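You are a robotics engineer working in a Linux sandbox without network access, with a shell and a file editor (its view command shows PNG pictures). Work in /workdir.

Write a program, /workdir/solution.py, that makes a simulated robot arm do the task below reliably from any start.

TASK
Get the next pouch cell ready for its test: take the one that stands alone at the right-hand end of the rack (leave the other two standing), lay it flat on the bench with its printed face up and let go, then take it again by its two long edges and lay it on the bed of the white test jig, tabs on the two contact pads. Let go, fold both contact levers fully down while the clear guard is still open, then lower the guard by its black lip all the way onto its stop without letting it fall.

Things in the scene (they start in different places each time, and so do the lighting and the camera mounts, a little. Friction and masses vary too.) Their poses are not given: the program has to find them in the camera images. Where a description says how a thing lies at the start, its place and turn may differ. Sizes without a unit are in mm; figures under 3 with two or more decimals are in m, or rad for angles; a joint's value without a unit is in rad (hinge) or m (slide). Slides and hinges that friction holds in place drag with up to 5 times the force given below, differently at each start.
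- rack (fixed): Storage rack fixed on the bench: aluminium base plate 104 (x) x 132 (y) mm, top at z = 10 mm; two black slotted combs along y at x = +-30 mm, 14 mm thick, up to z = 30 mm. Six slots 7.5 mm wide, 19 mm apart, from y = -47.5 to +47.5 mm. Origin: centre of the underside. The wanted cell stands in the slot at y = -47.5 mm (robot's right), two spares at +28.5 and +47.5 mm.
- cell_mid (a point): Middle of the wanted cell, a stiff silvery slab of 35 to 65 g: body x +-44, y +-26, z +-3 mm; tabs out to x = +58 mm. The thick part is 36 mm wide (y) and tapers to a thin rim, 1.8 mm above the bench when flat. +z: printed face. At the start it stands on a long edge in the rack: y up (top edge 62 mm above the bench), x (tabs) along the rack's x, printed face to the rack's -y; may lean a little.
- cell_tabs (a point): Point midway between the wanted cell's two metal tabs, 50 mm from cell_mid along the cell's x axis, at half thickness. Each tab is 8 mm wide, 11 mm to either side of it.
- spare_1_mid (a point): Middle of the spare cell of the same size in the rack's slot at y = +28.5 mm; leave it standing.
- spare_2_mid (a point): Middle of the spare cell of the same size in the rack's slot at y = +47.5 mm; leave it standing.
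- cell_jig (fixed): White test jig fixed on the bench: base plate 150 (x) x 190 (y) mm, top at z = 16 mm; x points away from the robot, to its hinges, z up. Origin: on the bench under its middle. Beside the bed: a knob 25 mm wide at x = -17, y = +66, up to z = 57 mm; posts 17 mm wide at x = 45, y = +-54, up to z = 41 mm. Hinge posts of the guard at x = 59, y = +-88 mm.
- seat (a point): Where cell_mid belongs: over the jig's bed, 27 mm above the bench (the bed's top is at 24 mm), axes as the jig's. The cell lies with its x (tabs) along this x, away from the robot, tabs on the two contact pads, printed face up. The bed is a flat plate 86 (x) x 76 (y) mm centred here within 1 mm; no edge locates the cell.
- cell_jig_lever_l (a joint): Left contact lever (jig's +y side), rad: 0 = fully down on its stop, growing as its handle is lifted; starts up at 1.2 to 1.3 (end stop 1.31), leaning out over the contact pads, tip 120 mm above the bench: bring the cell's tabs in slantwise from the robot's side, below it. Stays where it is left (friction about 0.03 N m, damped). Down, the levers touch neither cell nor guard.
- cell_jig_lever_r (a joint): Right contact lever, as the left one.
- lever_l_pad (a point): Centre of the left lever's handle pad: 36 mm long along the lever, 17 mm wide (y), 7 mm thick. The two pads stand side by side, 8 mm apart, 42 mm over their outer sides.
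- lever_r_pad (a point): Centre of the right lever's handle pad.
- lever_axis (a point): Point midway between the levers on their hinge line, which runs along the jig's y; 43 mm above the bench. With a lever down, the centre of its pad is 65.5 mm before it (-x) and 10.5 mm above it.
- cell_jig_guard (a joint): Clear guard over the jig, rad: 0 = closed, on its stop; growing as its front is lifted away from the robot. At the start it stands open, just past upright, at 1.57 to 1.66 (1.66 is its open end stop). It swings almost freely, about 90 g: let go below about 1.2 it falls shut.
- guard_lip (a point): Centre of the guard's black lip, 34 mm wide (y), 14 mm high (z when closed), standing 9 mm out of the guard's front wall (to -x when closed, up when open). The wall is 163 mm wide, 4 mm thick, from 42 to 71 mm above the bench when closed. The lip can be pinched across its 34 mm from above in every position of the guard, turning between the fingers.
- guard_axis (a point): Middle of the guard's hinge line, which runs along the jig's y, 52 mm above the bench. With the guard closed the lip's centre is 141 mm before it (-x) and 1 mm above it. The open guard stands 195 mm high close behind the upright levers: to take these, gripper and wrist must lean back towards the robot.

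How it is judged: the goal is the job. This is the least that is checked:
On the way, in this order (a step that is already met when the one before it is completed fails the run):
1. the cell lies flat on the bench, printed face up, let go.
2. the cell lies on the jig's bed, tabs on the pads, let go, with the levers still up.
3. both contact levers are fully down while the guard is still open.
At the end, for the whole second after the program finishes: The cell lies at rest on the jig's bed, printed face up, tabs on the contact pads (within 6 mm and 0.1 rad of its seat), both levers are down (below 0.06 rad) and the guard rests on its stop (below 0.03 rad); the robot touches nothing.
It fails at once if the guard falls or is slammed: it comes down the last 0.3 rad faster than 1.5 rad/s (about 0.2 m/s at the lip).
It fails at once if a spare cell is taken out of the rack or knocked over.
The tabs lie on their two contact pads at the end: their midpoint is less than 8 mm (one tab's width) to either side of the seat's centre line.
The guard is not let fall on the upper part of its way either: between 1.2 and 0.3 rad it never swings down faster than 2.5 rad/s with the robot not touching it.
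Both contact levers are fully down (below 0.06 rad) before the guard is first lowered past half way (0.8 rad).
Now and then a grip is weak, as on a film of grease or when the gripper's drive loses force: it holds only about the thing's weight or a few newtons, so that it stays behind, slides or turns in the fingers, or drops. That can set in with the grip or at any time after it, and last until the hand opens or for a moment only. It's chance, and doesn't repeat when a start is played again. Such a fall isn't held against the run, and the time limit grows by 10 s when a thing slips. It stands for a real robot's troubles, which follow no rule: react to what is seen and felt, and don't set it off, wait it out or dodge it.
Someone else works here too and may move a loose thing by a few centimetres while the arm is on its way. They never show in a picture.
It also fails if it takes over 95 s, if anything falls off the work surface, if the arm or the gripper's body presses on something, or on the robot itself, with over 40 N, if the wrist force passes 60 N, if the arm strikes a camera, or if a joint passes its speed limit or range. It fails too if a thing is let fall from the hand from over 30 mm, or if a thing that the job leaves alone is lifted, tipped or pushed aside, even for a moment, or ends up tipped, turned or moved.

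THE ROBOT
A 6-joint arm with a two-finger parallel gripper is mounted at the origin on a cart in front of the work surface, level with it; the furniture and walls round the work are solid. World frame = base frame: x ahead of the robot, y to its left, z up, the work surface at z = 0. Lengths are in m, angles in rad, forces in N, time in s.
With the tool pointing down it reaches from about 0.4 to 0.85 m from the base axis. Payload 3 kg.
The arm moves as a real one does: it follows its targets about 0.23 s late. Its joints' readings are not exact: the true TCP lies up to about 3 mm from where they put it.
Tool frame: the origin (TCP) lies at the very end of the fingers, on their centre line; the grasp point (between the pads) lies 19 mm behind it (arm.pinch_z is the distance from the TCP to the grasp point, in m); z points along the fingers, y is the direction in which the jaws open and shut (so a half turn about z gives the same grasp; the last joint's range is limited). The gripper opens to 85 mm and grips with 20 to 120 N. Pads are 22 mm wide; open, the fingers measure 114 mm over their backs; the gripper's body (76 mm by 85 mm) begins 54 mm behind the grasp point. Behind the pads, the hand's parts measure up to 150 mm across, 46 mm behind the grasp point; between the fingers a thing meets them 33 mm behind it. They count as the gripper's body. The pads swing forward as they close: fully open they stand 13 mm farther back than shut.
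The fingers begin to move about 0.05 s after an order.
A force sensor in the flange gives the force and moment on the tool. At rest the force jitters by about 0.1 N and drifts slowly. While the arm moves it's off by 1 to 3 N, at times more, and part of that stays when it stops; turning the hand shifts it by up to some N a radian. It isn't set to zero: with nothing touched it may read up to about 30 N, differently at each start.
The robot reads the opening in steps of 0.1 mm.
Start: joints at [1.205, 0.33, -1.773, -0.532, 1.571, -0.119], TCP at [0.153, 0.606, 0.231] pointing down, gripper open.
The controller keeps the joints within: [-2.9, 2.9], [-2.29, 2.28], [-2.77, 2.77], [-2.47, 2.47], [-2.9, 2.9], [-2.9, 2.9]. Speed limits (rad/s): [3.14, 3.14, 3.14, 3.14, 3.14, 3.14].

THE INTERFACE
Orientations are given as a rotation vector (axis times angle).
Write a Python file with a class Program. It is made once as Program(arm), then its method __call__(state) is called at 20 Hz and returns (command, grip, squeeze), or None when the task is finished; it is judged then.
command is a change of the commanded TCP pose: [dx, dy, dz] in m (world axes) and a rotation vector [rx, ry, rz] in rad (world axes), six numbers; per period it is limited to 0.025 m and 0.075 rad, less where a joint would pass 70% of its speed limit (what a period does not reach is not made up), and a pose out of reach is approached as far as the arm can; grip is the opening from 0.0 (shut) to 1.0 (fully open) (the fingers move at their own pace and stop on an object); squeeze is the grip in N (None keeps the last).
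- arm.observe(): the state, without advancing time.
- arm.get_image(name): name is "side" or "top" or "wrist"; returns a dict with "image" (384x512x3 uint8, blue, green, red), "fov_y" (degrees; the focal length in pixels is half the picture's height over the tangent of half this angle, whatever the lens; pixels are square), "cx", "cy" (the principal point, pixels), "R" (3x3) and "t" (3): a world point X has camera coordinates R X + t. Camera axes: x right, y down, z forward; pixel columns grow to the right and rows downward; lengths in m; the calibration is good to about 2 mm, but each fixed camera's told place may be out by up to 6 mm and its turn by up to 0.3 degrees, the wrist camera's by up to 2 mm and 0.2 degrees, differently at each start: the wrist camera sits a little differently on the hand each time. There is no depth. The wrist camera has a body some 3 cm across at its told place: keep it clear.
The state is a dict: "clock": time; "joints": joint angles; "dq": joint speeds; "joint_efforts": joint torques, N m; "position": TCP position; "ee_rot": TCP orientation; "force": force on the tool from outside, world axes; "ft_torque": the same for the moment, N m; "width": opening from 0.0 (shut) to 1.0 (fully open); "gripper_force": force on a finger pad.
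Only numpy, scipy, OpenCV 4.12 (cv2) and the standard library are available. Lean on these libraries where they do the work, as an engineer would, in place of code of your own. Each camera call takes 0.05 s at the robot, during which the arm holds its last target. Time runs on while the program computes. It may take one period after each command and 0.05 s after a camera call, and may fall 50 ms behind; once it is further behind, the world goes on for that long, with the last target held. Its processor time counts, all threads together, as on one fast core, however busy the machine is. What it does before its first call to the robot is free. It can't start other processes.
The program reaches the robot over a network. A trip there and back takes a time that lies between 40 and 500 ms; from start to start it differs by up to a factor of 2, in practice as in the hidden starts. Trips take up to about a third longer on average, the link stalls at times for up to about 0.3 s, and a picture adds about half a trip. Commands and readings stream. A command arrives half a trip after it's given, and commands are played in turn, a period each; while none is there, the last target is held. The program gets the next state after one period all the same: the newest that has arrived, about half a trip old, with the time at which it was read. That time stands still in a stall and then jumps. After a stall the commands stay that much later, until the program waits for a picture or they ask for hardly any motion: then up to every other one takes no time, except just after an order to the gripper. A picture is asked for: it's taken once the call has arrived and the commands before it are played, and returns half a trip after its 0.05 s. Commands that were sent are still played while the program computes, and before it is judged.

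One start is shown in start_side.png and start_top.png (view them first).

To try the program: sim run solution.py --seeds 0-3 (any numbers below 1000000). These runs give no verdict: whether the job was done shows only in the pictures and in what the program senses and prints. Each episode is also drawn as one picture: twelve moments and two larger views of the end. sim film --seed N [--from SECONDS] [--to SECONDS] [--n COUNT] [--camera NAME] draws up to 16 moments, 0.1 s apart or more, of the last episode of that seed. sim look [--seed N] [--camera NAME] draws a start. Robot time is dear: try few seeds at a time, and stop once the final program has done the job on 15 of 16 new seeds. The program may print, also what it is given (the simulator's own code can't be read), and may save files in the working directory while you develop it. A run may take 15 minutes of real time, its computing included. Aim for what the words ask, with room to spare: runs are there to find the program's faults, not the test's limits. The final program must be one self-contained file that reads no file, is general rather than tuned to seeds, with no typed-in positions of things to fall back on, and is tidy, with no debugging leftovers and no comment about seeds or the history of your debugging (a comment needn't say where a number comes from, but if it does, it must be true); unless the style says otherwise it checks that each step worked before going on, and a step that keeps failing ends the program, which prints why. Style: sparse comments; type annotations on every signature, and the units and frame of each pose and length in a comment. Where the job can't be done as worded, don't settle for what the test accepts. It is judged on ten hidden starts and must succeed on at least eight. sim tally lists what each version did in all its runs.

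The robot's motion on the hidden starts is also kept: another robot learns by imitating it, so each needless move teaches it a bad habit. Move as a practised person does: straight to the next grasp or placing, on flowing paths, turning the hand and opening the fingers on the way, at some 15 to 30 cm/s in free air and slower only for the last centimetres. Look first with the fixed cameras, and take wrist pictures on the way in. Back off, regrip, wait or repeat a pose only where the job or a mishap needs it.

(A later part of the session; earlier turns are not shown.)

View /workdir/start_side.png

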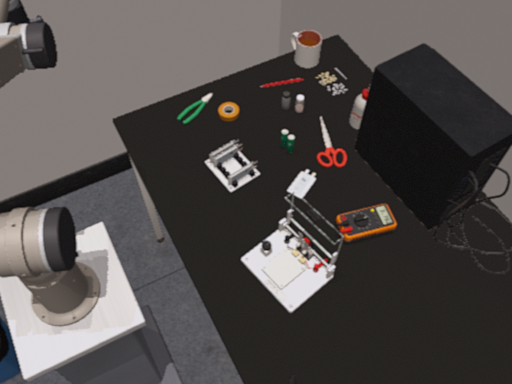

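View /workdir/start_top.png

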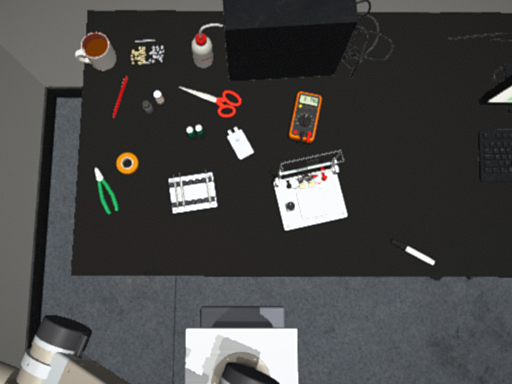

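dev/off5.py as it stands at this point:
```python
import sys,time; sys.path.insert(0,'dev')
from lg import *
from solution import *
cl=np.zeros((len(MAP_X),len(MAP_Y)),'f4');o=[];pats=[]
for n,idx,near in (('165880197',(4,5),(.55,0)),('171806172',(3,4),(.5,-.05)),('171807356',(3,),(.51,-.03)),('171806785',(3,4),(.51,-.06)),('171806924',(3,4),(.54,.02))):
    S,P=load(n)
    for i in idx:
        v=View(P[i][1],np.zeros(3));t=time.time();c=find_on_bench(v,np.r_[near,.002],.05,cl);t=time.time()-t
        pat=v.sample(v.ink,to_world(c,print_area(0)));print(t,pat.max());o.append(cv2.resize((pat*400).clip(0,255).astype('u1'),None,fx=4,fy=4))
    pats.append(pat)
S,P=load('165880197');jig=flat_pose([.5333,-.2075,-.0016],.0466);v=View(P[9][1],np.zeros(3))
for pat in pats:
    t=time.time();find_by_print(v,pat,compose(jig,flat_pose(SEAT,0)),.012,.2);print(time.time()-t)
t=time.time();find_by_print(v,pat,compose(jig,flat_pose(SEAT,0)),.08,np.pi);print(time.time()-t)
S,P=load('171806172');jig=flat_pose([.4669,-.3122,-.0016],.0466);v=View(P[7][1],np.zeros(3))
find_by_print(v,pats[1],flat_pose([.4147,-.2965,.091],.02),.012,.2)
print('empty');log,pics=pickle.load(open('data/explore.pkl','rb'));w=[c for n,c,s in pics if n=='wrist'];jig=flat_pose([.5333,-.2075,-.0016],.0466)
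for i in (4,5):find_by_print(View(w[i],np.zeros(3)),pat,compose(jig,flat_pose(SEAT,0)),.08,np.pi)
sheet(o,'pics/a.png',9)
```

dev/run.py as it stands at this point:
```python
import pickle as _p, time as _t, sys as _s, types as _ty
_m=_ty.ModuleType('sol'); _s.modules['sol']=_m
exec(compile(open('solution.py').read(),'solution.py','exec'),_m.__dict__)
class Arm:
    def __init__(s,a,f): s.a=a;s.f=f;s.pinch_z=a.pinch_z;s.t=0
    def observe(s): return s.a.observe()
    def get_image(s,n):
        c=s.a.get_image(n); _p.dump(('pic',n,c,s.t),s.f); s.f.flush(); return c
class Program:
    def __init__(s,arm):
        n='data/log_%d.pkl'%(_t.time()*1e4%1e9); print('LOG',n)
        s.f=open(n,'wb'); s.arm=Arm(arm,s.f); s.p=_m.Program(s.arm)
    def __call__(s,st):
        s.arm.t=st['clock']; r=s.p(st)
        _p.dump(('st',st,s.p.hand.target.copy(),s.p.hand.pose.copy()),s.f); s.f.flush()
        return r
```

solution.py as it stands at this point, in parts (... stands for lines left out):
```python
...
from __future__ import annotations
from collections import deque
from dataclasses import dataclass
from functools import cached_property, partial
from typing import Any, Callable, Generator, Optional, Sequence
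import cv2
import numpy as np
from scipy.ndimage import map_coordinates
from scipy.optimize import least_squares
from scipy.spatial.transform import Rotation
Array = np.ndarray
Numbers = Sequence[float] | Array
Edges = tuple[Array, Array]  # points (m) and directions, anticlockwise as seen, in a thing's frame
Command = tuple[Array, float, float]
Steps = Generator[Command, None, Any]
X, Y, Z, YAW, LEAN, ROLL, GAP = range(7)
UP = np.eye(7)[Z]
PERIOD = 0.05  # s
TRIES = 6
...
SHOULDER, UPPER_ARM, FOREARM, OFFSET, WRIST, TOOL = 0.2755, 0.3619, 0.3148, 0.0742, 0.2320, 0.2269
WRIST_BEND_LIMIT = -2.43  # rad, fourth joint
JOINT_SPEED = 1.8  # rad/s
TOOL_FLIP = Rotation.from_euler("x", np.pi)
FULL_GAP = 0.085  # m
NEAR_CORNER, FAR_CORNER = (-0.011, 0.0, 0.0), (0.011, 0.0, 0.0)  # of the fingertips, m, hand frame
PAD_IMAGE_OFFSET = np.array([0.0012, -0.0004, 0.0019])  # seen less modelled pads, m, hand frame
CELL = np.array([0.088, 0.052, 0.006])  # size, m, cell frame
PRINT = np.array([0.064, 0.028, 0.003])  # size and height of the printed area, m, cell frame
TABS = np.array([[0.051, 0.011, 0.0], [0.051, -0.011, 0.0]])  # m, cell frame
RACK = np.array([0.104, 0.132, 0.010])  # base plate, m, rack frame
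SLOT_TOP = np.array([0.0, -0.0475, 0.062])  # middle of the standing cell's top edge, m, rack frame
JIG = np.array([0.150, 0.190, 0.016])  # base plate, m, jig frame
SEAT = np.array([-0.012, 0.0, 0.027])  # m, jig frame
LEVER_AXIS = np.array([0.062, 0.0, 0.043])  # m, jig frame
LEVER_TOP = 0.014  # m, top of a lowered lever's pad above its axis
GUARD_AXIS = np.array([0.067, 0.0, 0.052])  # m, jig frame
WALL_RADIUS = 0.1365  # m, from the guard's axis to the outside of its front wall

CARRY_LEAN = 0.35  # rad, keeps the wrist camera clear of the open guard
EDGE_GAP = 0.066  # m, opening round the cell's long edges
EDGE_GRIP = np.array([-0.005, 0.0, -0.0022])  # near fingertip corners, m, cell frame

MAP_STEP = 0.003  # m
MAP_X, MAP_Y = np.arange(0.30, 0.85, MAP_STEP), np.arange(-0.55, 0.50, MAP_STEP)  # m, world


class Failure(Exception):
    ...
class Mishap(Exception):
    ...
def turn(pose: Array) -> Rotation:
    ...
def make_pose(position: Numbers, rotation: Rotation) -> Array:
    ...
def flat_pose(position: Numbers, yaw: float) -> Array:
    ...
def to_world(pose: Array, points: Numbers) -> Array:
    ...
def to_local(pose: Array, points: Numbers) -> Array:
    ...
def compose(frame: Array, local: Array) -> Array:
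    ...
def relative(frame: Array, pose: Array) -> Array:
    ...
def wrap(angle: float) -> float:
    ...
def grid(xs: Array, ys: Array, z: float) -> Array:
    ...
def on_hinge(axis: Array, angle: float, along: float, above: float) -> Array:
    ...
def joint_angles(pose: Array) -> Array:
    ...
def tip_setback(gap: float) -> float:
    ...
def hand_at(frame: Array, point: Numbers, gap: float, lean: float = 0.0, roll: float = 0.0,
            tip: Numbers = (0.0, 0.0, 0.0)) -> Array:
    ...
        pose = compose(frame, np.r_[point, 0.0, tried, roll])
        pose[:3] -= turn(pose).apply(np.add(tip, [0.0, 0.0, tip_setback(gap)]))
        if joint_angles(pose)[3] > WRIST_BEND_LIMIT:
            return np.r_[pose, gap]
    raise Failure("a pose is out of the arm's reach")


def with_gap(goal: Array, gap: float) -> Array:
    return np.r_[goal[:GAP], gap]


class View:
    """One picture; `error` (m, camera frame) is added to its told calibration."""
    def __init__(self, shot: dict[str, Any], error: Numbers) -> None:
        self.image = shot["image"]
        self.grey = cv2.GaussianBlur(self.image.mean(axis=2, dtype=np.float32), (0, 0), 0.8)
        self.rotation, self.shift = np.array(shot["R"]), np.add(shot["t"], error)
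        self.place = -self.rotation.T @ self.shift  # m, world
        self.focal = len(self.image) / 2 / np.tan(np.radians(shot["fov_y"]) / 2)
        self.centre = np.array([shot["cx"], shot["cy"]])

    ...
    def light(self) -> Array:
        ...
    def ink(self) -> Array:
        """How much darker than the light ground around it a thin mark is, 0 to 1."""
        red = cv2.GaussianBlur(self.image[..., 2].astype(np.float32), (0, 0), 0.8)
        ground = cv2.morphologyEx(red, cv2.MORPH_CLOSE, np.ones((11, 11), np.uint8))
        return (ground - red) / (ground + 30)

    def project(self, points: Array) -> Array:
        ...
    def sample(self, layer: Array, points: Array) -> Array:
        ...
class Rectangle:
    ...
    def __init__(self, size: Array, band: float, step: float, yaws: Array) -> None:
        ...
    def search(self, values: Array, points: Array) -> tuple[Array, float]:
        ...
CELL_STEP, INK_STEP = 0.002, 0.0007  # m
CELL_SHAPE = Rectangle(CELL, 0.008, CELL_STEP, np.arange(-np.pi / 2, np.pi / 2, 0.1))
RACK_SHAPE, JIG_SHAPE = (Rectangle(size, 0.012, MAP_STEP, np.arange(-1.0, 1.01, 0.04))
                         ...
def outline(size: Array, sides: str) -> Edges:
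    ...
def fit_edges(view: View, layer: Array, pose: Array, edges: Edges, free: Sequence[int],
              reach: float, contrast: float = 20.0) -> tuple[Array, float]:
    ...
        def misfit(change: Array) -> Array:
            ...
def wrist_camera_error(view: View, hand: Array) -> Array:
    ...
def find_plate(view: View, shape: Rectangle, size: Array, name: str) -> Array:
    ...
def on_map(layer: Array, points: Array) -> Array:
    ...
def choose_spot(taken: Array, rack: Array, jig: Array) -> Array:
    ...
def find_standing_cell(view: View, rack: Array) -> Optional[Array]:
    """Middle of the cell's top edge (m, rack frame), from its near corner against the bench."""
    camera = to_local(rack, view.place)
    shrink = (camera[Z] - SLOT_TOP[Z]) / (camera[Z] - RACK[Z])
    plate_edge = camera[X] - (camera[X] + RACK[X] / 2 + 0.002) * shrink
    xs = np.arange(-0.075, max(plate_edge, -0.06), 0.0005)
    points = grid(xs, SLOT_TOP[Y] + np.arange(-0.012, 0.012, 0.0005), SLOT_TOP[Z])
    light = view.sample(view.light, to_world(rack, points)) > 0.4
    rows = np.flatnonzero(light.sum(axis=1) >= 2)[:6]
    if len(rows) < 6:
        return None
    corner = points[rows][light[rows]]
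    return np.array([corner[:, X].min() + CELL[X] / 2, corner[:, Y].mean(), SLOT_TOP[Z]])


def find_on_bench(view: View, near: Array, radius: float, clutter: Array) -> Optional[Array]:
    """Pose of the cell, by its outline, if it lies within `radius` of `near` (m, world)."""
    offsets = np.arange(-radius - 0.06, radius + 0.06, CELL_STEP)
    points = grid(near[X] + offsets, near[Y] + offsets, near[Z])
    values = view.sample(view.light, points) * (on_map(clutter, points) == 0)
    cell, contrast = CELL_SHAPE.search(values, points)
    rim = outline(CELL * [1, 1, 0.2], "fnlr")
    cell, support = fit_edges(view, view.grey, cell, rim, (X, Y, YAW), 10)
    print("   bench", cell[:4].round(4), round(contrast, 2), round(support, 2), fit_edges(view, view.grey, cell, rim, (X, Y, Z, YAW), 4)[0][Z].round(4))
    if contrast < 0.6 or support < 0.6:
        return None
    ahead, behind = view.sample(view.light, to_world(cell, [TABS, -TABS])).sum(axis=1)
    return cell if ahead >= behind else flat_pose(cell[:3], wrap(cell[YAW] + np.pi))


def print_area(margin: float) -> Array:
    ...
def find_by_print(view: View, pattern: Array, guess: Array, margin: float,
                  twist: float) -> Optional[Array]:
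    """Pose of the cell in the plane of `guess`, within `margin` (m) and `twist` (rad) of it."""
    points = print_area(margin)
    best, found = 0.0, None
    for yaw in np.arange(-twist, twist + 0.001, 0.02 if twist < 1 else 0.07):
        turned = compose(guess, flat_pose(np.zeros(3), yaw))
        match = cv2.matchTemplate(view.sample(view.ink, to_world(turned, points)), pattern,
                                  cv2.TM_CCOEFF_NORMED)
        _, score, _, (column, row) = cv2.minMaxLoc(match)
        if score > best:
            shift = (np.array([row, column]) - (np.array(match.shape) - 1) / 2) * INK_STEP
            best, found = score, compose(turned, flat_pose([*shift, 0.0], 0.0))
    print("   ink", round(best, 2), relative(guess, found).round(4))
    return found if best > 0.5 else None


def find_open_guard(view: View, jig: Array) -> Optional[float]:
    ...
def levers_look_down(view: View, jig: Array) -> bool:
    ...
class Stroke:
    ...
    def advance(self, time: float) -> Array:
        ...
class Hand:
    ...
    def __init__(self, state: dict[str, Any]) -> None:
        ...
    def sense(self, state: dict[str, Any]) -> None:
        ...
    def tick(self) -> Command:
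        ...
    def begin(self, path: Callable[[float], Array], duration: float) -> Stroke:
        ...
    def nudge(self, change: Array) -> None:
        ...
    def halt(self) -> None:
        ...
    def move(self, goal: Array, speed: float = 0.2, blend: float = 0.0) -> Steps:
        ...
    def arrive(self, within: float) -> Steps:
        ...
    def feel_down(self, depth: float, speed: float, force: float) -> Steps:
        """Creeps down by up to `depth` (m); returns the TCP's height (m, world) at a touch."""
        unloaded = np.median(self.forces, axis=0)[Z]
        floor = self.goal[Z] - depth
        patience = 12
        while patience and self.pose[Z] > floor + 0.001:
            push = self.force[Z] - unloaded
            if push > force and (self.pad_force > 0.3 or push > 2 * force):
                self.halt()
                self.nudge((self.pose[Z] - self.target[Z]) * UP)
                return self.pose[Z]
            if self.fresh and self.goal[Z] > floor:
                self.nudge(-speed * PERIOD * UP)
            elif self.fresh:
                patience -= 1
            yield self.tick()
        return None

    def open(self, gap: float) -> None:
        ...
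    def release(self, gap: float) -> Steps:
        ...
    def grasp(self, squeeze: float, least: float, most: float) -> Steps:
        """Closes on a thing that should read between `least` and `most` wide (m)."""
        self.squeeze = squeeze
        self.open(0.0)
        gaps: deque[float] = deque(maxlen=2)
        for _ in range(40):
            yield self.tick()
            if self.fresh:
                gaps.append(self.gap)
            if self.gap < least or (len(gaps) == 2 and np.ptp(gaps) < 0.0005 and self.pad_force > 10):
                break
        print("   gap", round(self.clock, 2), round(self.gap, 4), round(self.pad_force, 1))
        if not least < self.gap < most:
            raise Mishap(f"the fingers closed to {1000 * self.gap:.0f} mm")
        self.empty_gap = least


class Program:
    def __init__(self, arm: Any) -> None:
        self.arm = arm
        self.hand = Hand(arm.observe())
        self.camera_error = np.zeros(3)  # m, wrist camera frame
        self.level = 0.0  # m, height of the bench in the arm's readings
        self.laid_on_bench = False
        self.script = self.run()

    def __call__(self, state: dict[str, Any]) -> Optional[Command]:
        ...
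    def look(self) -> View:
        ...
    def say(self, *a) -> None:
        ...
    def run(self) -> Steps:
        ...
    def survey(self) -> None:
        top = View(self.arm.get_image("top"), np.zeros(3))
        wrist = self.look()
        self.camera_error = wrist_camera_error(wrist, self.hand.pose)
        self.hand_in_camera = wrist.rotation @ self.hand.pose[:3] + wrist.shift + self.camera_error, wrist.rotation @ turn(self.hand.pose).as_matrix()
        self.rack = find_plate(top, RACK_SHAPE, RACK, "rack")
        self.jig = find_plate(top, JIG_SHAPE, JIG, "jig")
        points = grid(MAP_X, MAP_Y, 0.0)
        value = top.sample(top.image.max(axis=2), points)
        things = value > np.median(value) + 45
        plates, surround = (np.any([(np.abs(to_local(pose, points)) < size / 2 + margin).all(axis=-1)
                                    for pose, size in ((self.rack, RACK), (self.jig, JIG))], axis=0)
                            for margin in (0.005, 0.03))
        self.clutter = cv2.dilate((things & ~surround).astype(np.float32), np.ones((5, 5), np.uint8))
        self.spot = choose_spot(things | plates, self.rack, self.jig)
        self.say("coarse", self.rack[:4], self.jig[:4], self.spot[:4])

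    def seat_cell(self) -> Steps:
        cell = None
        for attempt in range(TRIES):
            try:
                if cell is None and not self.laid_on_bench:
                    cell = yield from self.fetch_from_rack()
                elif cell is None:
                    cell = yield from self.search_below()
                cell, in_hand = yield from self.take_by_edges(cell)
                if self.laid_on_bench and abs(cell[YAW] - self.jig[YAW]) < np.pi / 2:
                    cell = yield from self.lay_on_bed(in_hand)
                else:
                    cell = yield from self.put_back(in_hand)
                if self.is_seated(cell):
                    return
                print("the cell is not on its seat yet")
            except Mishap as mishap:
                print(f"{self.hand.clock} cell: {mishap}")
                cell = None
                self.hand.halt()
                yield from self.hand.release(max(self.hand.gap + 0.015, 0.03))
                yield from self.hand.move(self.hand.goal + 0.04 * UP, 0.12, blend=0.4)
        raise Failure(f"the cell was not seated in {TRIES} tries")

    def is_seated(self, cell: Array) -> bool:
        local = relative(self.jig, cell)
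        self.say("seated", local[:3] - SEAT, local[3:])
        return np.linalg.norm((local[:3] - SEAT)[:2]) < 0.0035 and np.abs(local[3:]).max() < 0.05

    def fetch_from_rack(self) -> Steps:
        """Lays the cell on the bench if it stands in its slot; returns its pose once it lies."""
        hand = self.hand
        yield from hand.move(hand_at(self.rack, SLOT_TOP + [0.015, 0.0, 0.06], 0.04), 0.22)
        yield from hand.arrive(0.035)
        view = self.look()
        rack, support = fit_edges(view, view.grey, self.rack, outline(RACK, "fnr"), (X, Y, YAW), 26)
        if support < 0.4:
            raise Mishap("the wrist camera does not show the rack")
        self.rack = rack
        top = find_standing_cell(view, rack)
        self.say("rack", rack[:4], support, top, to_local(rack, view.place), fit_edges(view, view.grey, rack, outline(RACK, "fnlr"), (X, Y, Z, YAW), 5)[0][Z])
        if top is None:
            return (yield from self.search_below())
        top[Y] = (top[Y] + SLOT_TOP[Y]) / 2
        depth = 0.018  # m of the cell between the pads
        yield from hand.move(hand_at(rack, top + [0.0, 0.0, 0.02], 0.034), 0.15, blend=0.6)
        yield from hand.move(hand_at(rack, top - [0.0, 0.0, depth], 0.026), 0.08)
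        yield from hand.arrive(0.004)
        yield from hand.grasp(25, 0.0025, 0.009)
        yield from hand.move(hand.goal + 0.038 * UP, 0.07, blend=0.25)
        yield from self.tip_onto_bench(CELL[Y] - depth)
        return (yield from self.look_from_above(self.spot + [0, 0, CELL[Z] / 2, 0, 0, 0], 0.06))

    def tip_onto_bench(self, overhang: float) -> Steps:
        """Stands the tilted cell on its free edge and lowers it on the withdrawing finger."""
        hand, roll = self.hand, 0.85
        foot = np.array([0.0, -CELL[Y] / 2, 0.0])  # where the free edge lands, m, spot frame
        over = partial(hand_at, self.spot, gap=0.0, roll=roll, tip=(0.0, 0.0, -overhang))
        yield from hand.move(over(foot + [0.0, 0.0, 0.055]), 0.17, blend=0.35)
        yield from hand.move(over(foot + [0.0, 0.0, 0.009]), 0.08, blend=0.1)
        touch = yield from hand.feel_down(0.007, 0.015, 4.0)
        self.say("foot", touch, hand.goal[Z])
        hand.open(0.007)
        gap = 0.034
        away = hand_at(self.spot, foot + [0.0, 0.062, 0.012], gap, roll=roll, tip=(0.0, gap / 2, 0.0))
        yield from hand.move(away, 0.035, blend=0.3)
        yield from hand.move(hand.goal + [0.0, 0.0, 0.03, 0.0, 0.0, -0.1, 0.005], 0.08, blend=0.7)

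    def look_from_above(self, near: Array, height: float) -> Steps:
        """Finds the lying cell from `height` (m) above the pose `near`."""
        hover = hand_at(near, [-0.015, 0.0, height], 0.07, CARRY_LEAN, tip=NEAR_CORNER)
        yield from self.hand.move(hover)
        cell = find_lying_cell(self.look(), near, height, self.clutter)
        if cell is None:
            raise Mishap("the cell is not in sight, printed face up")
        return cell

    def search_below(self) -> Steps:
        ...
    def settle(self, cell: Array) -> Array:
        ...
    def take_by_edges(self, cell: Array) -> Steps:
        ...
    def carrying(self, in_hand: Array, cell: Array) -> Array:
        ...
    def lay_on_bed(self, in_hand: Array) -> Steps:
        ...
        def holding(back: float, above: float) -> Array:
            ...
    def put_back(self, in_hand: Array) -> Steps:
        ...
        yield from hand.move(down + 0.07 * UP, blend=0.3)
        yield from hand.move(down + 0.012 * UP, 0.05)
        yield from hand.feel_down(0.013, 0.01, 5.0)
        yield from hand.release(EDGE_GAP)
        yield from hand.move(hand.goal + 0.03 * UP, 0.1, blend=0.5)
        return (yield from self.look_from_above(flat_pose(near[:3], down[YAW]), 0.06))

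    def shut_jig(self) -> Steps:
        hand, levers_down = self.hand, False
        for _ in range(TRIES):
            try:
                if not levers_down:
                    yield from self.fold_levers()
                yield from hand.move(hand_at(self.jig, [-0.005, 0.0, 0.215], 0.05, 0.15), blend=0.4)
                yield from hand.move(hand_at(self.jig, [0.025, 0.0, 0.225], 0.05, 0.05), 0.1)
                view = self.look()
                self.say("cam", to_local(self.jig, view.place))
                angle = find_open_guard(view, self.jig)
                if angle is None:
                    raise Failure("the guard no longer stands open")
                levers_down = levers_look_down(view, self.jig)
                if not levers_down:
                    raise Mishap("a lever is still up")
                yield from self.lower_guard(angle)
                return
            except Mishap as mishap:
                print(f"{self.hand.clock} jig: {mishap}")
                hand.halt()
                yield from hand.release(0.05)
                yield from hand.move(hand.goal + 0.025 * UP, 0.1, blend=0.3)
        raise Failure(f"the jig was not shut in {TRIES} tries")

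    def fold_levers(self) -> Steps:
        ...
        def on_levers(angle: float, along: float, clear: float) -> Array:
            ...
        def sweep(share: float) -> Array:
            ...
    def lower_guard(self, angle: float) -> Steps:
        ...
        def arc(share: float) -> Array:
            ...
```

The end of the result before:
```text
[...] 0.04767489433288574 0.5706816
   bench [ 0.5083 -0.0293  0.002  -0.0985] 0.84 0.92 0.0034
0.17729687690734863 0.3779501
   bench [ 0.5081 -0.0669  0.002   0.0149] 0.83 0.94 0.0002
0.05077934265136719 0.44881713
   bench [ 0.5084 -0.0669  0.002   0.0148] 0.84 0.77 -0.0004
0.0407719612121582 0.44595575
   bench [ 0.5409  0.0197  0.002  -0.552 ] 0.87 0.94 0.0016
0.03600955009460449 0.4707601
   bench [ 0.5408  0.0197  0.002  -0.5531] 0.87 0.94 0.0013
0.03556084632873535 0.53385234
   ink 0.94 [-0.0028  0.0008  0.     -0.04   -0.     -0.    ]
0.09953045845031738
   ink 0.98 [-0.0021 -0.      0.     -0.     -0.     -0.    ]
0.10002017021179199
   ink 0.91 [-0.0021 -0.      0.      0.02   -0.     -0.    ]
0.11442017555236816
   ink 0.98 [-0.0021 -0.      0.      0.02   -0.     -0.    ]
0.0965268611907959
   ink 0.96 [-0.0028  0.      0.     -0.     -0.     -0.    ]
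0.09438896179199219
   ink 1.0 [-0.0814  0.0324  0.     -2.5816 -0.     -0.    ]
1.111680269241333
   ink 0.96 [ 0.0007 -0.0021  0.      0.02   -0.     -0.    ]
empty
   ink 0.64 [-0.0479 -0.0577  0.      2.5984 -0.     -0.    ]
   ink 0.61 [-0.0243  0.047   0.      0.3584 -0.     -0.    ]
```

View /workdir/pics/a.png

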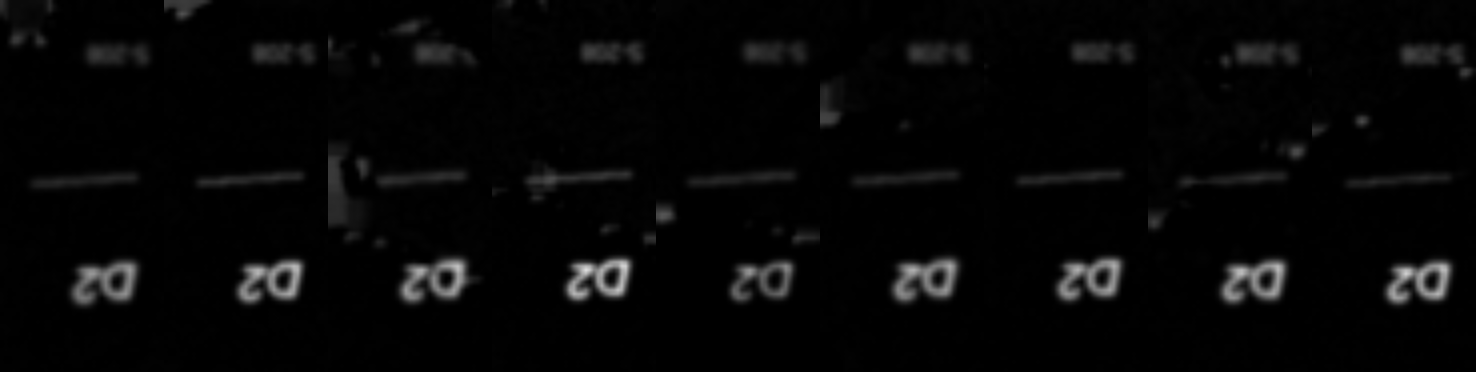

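```bash
cd /workdir; python3 - <<'E'
s=open('solution.py').read()
def cut(a,b,new):
    global s
    i=s.index(a);j=s.index(b,i);s=s[:i]+new+s[j:]
def rep(a,b):
    global s
    assert a in s,a
    s=s.replace(a,b)
rep("return (ground - red) / (ground + 30)","return np.minimum((ground - red) / (ground + 30), 0.25)")
rep("a thin mark is, 0 to 1.","a thin mark is, as a share.")
rep("""        match = cv2.matchTemplate(view.sample(view.ink, to_world(turned, points)), pattern,
                                  cv2.TM_CCOEFF_NORMED)
""","""        marks = view.sample(view.ink, to_world(turned, points)) + dither
        match = cv2.matchTemplate(marks, pattern, cv2.TM_CCOEFF_NORMED)
""")
rep("    best, found = 0.0, None\n    for yaw in np.arange(-twist","    dither = 0.01 * (np.indices(points.shape[:2]).sum(axis=0) % 2).astype(np.float32)  # no blanks\n    best, found = 0.0, guess\n    for yaw in np.arange(-twist")
rep("best > 0.5 else","best > (0.55 if twist < 1 else 0.7) else")
rep("contrast < 0.6 or","contrast < 0.55 or")
rep("""        gaps: deque[float] = deque(maxlen=2)
""","""        wide = self.gap
        gaps: deque[float] = deque(maxlen=2)
""")
rep("            if self.fresh:\n                gaps.append","            if self.fresh and self.gap < wide - 0.002:\n                gaps.append")
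rep("        self.laid_on_bench = False\n","        self.pattern: Optional[Array] = None  # ink on the cell's printed face\n        self.in_rack = True\n")
cut("    def seat_cell","    def fetch_from_rack",'''    def seat_cell(self) -> Steps:
        hand, cell = self.hand, None
        for _ in range(TRIES):
            try:
                if cell is None:
                    cell = yield from self.fetch_from_rack() if self.in_rack else self.search()
                in_hand = yield from self.take_by_edges(cell)
                if abs(in_hand[YAW]) > np.pi / 2:
                    cell = yield from self.put_back(in_hand)
                    continue
                cell = yield from self.lay_on_bed(in_hand)
                miss = relative(self.seat(), cell)
                self.say("seated", miss)
                if np.linalg.norm(miss[:2]) < 0.0035 and abs(miss[YAW]) < 0.07:
                    return
                print("the cell is not on its seat yet")
            except Mishap as mishap:
                print(f"{hand.clock:.1f} s: {mishap}")
                cell = None
                hand.halt()
                yield from hand.release(max(hand.gap + 0.015, 0.03))
                yield from hand.move(hand.goal + 0.04 * UP, 0.12, blend=0.4)
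        raise Failure(f"the cell was not seated in {TRIES} tries")

    def seat(self, back: float = 0.0, above: float = 0.0) -> Array:
        """World pose of the cell `back` from and `above` its seat (m)."""
        return compose(self.jig, flat_pose(SEAT + [-back, 0.0, above], 0.0))

    def on_bench(self, pose: Array) -> Array:
        """World pose of the cell flat on the bench under `pose`."""
        return flat_pose([pose[X], pose[Y], self.level + CELL[Z] / 2], pose[YAW])

''')
rep("""            return (yield from self.search_below())
        top[Y]""","""            self.in_rack = False
            return (yield from self.search())
        top[Y]""")
rep("return (yield from self.look_from_above(self.spot + [0, 0, CELL[Z] / 2, 0, 0, 0], 0.06))","return (yield from self.look_down_at(self.on_bench(self.spot)))")
rep("        hand.open(0.007)\n","        hand.open(0.007)\n        self.in_rack = False\n")
cut("    def look_from_above","    def shut_jig",'''    def find_cell(self, view: View, near: Array, radius: float) -> Array:
        """World pose of the cell, which lies within `radius` (m) of the pose `near`."""
        if near[Z] < self.level + CELL[Z]:
            cell = find_on_bench(view, near, radius, self.clutter)
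        else:
            cell = find_by_print(view, self.pattern, near, min(radius, 0.02), 0.3)
        if cell is None:
            raise Mishap("the cell is not where it should lie")
        return cell

    def look_down_at(self, near: Array) -> Steps:
        yield from self.hand.move(hand_at(near, [-0.015, 0.0, 0.055], 0.07, CARRY_LEAN, tip=NEAR_CORNER))
        return self.find_cell(self.look(), near, 0.06)

    def search(self) -> Steps:
        """Looks for a lost cell round the hand, on the bench and on the jig; returns its pose."""
        hand = self.hand
        place = to_local(self.jig, hand.pose[:3])  # m, jig frame
        if abs(place[Y]) < 0.16:
            place[X] = min(place[X], -0.045)
        near = self.on_bench(flat_pose(to_world(self.jig, place), hand.goal[YAW]))
        yield from hand.move(hand_at(near, [0.0, 0.0, 0.15], 0.07, 0.3))
        yield from hand.arrive(0.01)
        view = self.look()
        cell = find_on_bench(view, near, 0.17, self.clutter)
        if cell is None and self.pattern is not None:
            cell = find_by_print(view, self.pattern, self.seat(0.03), 0.09, np.pi)
        if cell is None:
            raise Failure("the cell is lost, or does not lie where it can be taken")
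        return cell

    def take_by_edges(self, cell: Array) -> Steps:
        """Lifts the cell from where it lies; returns its pose in the hand frame."""
        hand = self.hand

        def around(height: float, gap: float = EDGE_GAP) -> Array:
            """Hand goal with the fingertips `height` (m) above the cell's underside."""
            frame = flat_pose(cell[:3], wrap(2 * cell[YAW]) / 2)
            point = [GRIP_X, 0.0, height - CELL[Z] / 2]
            return hand_at(frame, point, gap, CARRY_LEAN, tip=NEAR_CORNER)

        for _ in range(TRIES):
            change = around(0.02) - hand.goal
            if np.linalg.norm(change[:2]) > 0.04 or abs(change[YAW]) > 0.4:
                yield from hand.move(around(0.06), blend=0.4)
            yield from hand.move(around(0.02), 0.1)
            yield from hand.arrive(0.02)
            view = self.look()
            before, cell = cell, self.find_cell(view, cell, 0.06)
            if np.linalg.norm((cell - before)[:2]) < 0.006 and abs(wrap((cell - before)[YAW])) < 0.1:
                break
        else:
            raise Mishap("the cell does not keep still")
        benched = cell[Z] < self.level + CELL[Z]
        if benched:
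            pattern = view.sample(view.ink, to_world(cell, print_area(0.0)))
            self.say("ink", np.percentile(pattern, 98.5))
            if np.percentile(pattern, 98.5) < 0.1:
                raise Failure("the cell lies printed face down")
            self.pattern = pattern
        yield from hand.move(around(0.003), 0.04, blend=0.1)
        touch = yield from hand.feel_down(0.009 if benched else 0.014, 0.007, 3.0)
        if touch is not None:
            cell = cell + (touch - around(0.0)[Z]) * UP[:6]
        elif benched:
            raise Mishap("the bench was not felt")
        if benched:
            self.level = cell[Z] - CELL[Z] / 2
        self.say("level", self.level)
        grip = around(0.001, CELL[Y])
        yield from hand.move(with_gap(grip, EDGE_GAP), 0.1)
        yield from hand.arrive(0.003)
        yield from hand.grasp(25, 0.038, 0.055)
        yield from hand.move(hand.goal + 0.06 * UP, 0.1, blend=0.45)
        return relative(grip, cell)

    def lay_on_bed(self, in_hand: Array) -> Steps:
        """Lays the cell (at `in_hand`, hand frame) on its seat; returns the pose it is seen in."""
        hand = self.hand
        self.jig[Z] = self.level
        yield from hand.move(holding(in_hand, self.seat(0.045, 0.07)))
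        yield from hand.arrive(0.03)
        view = self.look()
        jig, support = fit_edges(view, view.grey, self.jig, outline(JIG, "nlr"), (X, Y, Z, YAW), 28)
        self.say("jig", jig[:4], support)
        if support < 0.4:
            raise Failure("the wrist camera does not show the jig")
        self.jig = flat_pose([jig[X], jig[Y], self.level], jig[YAW])
        expected = compose(compose(view.pose, self.hand_in_camera), in_hand)
        seen = find_by_print(view, self.pattern, expected, 0.012, 0.1)
        if seen is None:
            print("the cell has shifted in the fingers")
            return (yield from self.put_back(in_hand))
        in_hand = compose(in_hand, flat_pose([relative(expected, seen)[X], 0.0, 0.0], 0.0))
        yield from hand.move(holding(in_hand, self.seat(0.004, 0.012)), 0.12, blend=0.4)
        yield from hand.move(holding(in_hand, self.seat(0.0, 0.0025)), 0.03)
        touch = yield from hand.feel_down(0.0045, 0.006, 2.5)
        self.say("bed", touch, holding(in_hand, self.seat())[Z])
        yield from hand.release(EDGE_GAP)
        yield from hand.move(hand.goal + 0.025 * UP, 0.08, blend=0.3)
        return self.find_cell(self.look(), self.seat(), 0.02)

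    def put_back(self, in_hand: Array) -> Steps:
        """Lays the cell on the bench, its tabs turned away from the robot; returns its pose."""
        hand, cell = self.hand, self.on_bench(self.spot)
        if abs(in_hand[YAW]) > np.pi / 2:
            cell[YAW] = np.copysign(1.4, -hand.goal[YAW])
        down = holding(in_hand, cell)
        yield from hand.move(down + 0.08 * UP, blend=0.3)
        yield from hand.move(down + 0.012 * UP, 0.05)
        yield from hand.feel_down(0.014, 0.01, 5.0)
        yield from hand.release(EDGE_GAP)
        yield from hand.move(hand.goal + 0.03 * UP, 0.1, blend=0.5)
        return (yield from self.look_down_at(flat_pose(cell[:3], down[YAW])))

''')
rep("def with_gap(",'''def holding(in_hand: Array, pose: Array) -> Array:
    """Hand goal that brings a thing held at `in_hand` (hand frame) to a world pose."""
    return np.r_[compose(pose, relative(in_hand, np.zeros(6))), 0.0]


def with_gap(''')
cut("EDGE_GRIP =","\n\nMAP_STEP","GRIP_X = -0.004  # m, cell frame, where the fingertips' near corners take the edges")
rep("        self.place = -self.rotation.T @ self.shift  # m, world\n","        self.pose = make_pose(-self.rotation.T @ self.shift, Rotation.from_matrix(self.rotation.T))\n")
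s=s.replace("view.place","view.pose[:3]")
cut("        wrist = self.look()","        self.rack = find_plate",'''        shot = self.arm.get_image("wrist")
        self.camera_error = wrist_camera_error(View(shot, np.zeros(3)), self.hand.pose)
        self.hand_in_camera = relative(View(shot, self.camera_error).pose, self.hand.pose)
''')
rep("self.level = 0.0  # m, height of the bench in the arm's readings","self.level = -0.001  # m, height of the bench in the arm's readings")
open('solution.py','w').write(s)
E
python3 dev/off5.py | grep ink; sim run dev/run.py --seeds 2-5
```

```text
   ink 0.91 [-0.0021 -0.      0.     -0.     -0.     -0.    ]
   ink 0.96 [-0.0021 -0.      0.     -0.     -0.     -0.    ]
   ink 0.88 [-0.0021 -0.      0.     -0.     -0.     -0.    ]
   ink 0.96 [-0.0021 -0.      0.     -0.     -0.     -0.    ]
   ink 0.94 [-0.0028  0.      0.     -0.     -0.     -0.    ]
   ink 0.94 [-0.0028 -0.      0.      0.0084 -0.     -0.    ]
   ink 0.92 [ 0.0007 -0.0021  0.      0.02   -0.     -0.    ]
   ink 0.63 [-0.0479 -0.0577  0.      2.5984 -0.     -0.    ]
   ink 0.57 [-0.0386 -0.0663  0.     -2.5816 -0.     -0.    ]
seed 2: ran (54.23 s, 0.16 s of it while the program computed)
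  peaks (forces smoothed over 0.04 s; joint_speed as a share of its limit): {'wrist_N': 39.05, 'joint_speed': 0.56}
  printed:
    LOG data/log_174597773.pkl
    cam [0.0013 0.0009 0.0007] 1.0
    0.0 coarse [ 0.468  0.245  0.    -0.48 ] [ 0.471 -0.307  0.     0.04 ] [ 0.5   -0.047  0.    -0.2  ]
    2.86 rack [ 0.4655  0.239   0.     -0.4745] 0.8333 [-0.001  -0.0484  0.062 ] [ 0.0841 -0.03    0.2682] -0.0008
       gap 4.4 0.0049 30.0
    7.3 foot None 0.024
       bench [ 0.498  -0.0485  0.002  -0.2041] 0.84 0.94 0.0019
       bench [ 0.499  -0.0488  0.002  -0.2042] 0.87 0.75 -0.0001
    9.77 ink 0.2479
    11.49 level -0.0028
       gap 12.38 0.0463 25.2
    14.19 jig [ 0.4671 -0.3122 -0.0012  0.0135] 0.7083
       ink 0.94 [-0.0007  0.     -0.     -0.02    0.     -0.    ]
    15.59 bed 0.0248 0.0227
       ink 0.92 [ 0.    0.    0.   -0.02 -0.   -0.  ]
    15.99 seated [ 0.    0.    0.   -0.02 -0.   -0.  ]
    19.58 lever 0.7 0.0006
    20.43 cam [ 0.0786 -0.0009  0.3458]
       guard 1.6020000000000003 132.6345374584198 0.3798196539282799
       levers 40.0 66.19999999999999 113.0
    22.71 wall -0.0023
       gap 24.8 0.0418 18.5
    24.8 jig: the fingers closed to 42 mm
    25.85 cam [0.0887 0.0032 0.367 ]
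       guard 1.5860000000000003 87.97862768173218 0.32345274090766907
       levers 41.0 67.1 112.0
    28.3 wall -0.0025
       gap 30.4 0.0417 18.6
    30.4 jig: the fingers closed to 42 mm
    31.4 cam [0.0876 0.0025 0.3682]
       guard 1.5740000000000003 100.08754923939705 0.33689645305275917
       levers 41.0 68.0 112.0
    33.9 wall -0.0027
       gap 36.05 0.0412 18.2
    36.05 jig: the fingers closed to 41 mm
    37.04 cam [0.0868 0.0024 0.367 ]
       guard 1.5700000000000003 108.86704102158546 0.3343594968318939
       levers 40.0 67.19999999999999 112.0
    39.5 wall -0.0027
       gap 41.59 0.0441 17.2
    41.5917 jig: the fingers closed to 44 mm
    42.6 cam [0.0921 0.0035 0.3672]
       guard 1.5620000000000003 32.72977828979492 0.27682098746299744
       levers 40.0 68.1 114.0
    45.06 wall -0.0028
       gap 47.16 0.0433 16.1
    47.1583 jig: the fingers closed to 43 mm
    48.11 cam [0.0914 0.0034 0.367 ]
       guard 1.5540000000000003 42.90065383911133 0.30163399502635
       levers 41.0 66.3 114.0
    50.36 wall -0.0028
       gap 52.46 0.0436 15.9
    52.4583 jig: the fingers closed to 44 mm
    stopped: the jig was not shut in 6 tries
seed 3: ran (55.59 s, 0.17 s of it while the program computed)
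  peaks (forces smoothed over 0.04 s; joint_speed as a share of its limit): {'wrist_N': 49.03, 'joint_speed': 0.53}
  printed:
    LOG data/log_174603124.pkl
    cam [ 0.0012 -0.0005 -0.0007] 1.0
    0.0 coarse [ 0.45   0.248  0.    -0.2  ] [ 0.564 -0.277  0.     0.08 ] [ 0.51  -0.027  0.    -0.1  ]
    2.78 rack [ 0.4512  0.2516  0.     -0.2021] 0.8611 [-0.006  -0.0482  0.062 ] [ 0.0861 -0.0384  0.2667] 0.0011
       gap 4.35 0.0049 30.3
    7.1 foot None 0.024
       bench [ 0.5072 -0.0279  0.002  -0.0974] 0.82 0.92 0.0026
       bench [ 0.5072 -0.0281  0.002  -0.0993] 0.87 0.93 0.0014
    9.52 ink 0.247
    11.19 level -0.0028
       gap 12.09 0.0463 25.1
    13.78 jig [ 0.5641 -0.2748 -0.0014  0.0557] 0.7222
       ink 0.94 [-0.0007 -0.     -0.      0.     -0.     -0.    ]
    15.72 bed 0.0232 0.0227
       ink 0.92 [ 0.    0.    0.   -0.02 -0.   -0.  ]
    16.18 seated [ 0.    0.    0.   -0.02 -0.   -0.  ]
    19.72 lever 0.7 0.0007
    20.55 cam [ 0.0773 -0.0008  0.3447]
       guard 1.5700000000000003 99.4908737540245 0.4656974822282791
       levers 22.199999999999996 34.099999999999994 95.0
    22.88 wall -0.0027
       gap 24.93 0.0459 17.4
    24.925 jig: the fingers closed to 46 mm
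    25.93 cam [0.0911 0.0046 0.3655]
       guard 1.5540000000000003 35.9123913384974 0.392165869474411
       levers 22.099999999999998 37.3 94.0
    28.24 wall -0.0028
       gap 32.05 0.0461 16.1
    32.05 jig: the fingers closed to 46 mm
    33.05 cam [0.09   0.0047 0.3651]
       guard 1.5420000000000003 53.928401947021484 0.37214526534080505
       levers 23.0 32.199999999999996 94.0
    35.37 wall -0.0029
       gap 37.41 0.0459 16.9
    37.4083 jig: the fingers closed to 46 mm
    38.42 cam [0.0891 0.0045 0.365 ]
       guard 1.5340000000000003 61.01355743408203 0.3707243576645851
       levers 22.099999999999998 33.0 95.0
    40.81 wall -0.0029
       gap 42.89 0.0446 16.4
    42.8917 jig: the fingers closed to 45 mm
    43.91 cam [0.0883 0.004  0.3648]
       guard 1.5300000000000002 61.724254705011845 0.3794225938618183
       levers 23.0 33.199999999999996 95.0
    46.23 wall -0.0029
       gap 48.33 0.0429 17.3
    48.3333 jig: the fingers closed to 43 mm
    49.33 cam [0.0882 0.0042 0.3647]
       guard 1.5220000000000002 56.87327575683594 0.411841481924057
       levers 24.0 33.199999999999996 96.0
    51.66 wall -0.0029
       gap 53.75 0.0444 15.9
    53.75 jig: the fingers closed to 44 mm
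    stopped: the jig was not shut in 6 tries
seed 4: ran (53.14 s, 0.11 s of it while the program computed)
  peaks (forces smoothed over 0.04 s; joint_speed as a share of its limit): {'wrist_N': 44.33, 'joint_speed': 0.48}
  printed:
    LOG data/log_174601057.pkl
    cam [ 0.0012 -0.0013  0.0014] 1.0
    0.0 coarse [ 0.453  0.227  0.    -0.08 ] [ 0.549 -0.274  0.     0.16 ] [ 0.51  -0.064  0.    -0.   ]
    2.83 rack [ 0.4602  0.2244  0.     -0.0778] 0.9028 [ 0.0005 -0.0485  0.062 ] [ 0.081  -0.0327  0.269 ] -0.0006
       gap 4.66 0.0049 30.4
    7.51 foot None 0.024
       bench [ 0.5065 -0.0655  0.002   0.016 ] 0.85 0.94 0.0014
       bench [ 0.5067 -0.0657  0.002   0.0146] 0.83 0.94 0.001
    9.79 ink 0.2435
    11.38 level -0.0027
       gap 12.23 0.0462 24.9
    13.83 jig [ 0.5566 -0.2794 -0.0015  0.1846] 0.7083
       ink 0.94 [ 0.  0.  0. -0. -0.  0.]
    15.32 bed 0.0251 0.0228
       ink 0.92 [ 0.     -0.0007  0.      0.02   -0.     -0.    ]
    15.72 seated [ 0.     -0.0007  0.      0.02   -0.     -0.    ]
    19.15 lever 0.7 0.0008
    20.0 cam [ 0.0768 -0.0009  0.3474]
       guard 1.6300000000000003 143.13136291503906 0.26897500455379486
       levers 62.099999999999994 72.3 157.0
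    22.23 wall -0.0019
       gap 24.28 0.0428 19.1
    24.2833 jig: the fingers closed to 43 mm
    25.28 cam [0.0895 0.004  0.3678]
       guard 1.6140000000000003 115.409827709198 0.22718553245067596
       levers 58.099999999999994 72.1 167.0
    27.52 wall -0.0021
       gap 29.52 0.0443 19.0
    29.525 jig: the fingers closed to 44 mm
    30.52 cam [0.0884 0.0039 0.3676]
       guard 1.6060000000000003 116.15641045570374 0.24868384702131152
       levers 58.099999999999994 73.0 167.0
    32.76 wall -0.0023
       gap 34.81 0.0442 18.8
    34.8083 jig: the fingers closed to 44 mm
    35.86 cam [0.0878 0.0039 0.3677]
       guard 1.5940000000000003 95.18099784851074 0.24373244494199753
       levers 59.0 72.19999999999999 167.0
    38.27 wall -0.0024
       gap 40.38 0.0437 18.1
    40.375 jig: the fingers closed to 44 mm
    41.48 cam [0.0868 0.0034 0.3675]
       guard 1.5900000000000003 91.48801365494728 0.25993437692523
       levers 59.0 73.0 166.0
    43.83 wall -0.0025
       gap 45.93 0.0435 18.1
    45.9333 jig: the fingers closed to 43 mm
    46.93 cam [0.0865 0.0032 0.3675]
       guard 1.5820000000000003 51.63576263189316 0.23106491565704346
       levers 59.0 73.19999999999999 166.0
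    49.27 wall -0.0026
       gap 51.38 0.0444 17.5
    51.375 jig: the fingers closed to 44 mm
    stopped: the jig was not shut in 6 tries
seed 5: ran (52.33 s, 0.07 s of it while the program computed)
  peaks (forces smoothed over 0.04 s; joint_speed as a share of its limit): {'wrist_N': 35.86, 'joint_speed': 0.59}
  printed:
    LOG data/log_174607129.pkl
    cam [ 0.0015 -0.0021  0.0005] 1.0
    0.0 coarse [ 0.513  0.239  0.    -0.36 ] [ 0.477 -0.187  0.    -0.04 ] [ 0.54   0.013  0.    -0.5  ]
    3.06 rack [ 0.5163  0.2388  0.     -0.3899] 0.875 [-0.006  -0.0482  0.062 ] [ 0.0845 -0.0366  0.2679] -0.0003
       gap 4.73 0.0049 30.2
    7.34 foot None 0.024
       bench [ 0.5388  0.0126  0.002  -0.5513] 0.86 0.94 0.002
       bench [ 0.539   0.0124  0.002  -0.5524] 0.89 0.94 0.0013
    9.95 ink 0.2443
    11.48 level -0.0023
       gap 12.34 0.046 25.0
    13.88 jig [ 0.489  -0.1899 -0.0018 -0.0385] 0.6111
       ink 0.92 [-0.0007  0.      0.     -0.     -0.     -0.    ]
    15.76 bed 0.0227 0.0232
       ink 0.94 [ 0.  0.  0.  0. -0. -0.]
    16.16 seated [ 0.  0.  0.  0. -0. -0.]
    19.69 lever 0.69 -0.0012
    20.59 cam [0.0789 0.0006 0.3465]
       guard 1.5500000000000003 141.95532423257828 0.39994221925735474
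       levers 104.7999999999999 110.3 172.0
    22.91 wall -0.0031
       gap 25.07 0.0388 17.8
    25.0667 jig: the fingers closed to 39 mm
    26.02 cam [0.0876 0.005  0.3681]
       guard 1.5380000000000003 109.56269609928131 0.3298977091908455
       levers 163.29999999999998 157.1 163.0
    26.025 jig: a lever is still up
    31.26 lever 0.69 -0.0008
    32.16 cam [0.0791 0.0005 0.347 ]
       guard 1.5420000000000003 124.52253019809723 0.4031090810894966
       levers 91.49999999999986 104.19999999999999 185.0
    34.81 wall -0.0032
       gap 36.9 0.0393 17.8
    36.9 jig: the fingers closed to 39 mm
    37.85 cam [0.0873 0.005  0.369 ]
       guard 1.5300000000000002 119.19596099853516 0.32414956390857697
       levers 161.29999999999998 156.39999999999998 162.0
    37.85 jig: a lever is still up
    43.18 lever 0.69 -0.0009
    44.09 cam [0.079  0.0005 0.3469]
       guard 1.5340000000000003 105.19730902463198 0.400775745511055
       levers 103.99999999999989 102.09999999999998 186.0
    46.42 wall -0.0032
       gap 48.57 0.0387 17.6
    48.5667 jig: the fingers closed to 39 mm
    49.57 cam [0.0866 0.0049 0.3681]
       guard 1.5220000000000002 129.3961380980909 0.3146003931760788
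       levers 146.6 139.29999999999998 159.0
    49.5667 jig: a lever is still up
    stopped: the jig was not shut in 6 tries
seed 2 drawn, picture: /workdir/pics/film_19_2.png
seed 3 drawn, picture: /workdir/pics/film_19_3.png
seed 4 drawn, picture: /workdir/pics/film_19_4.png
seed 5 drawn, picture: /workdir/pics/film_19_5.png
4 run
```

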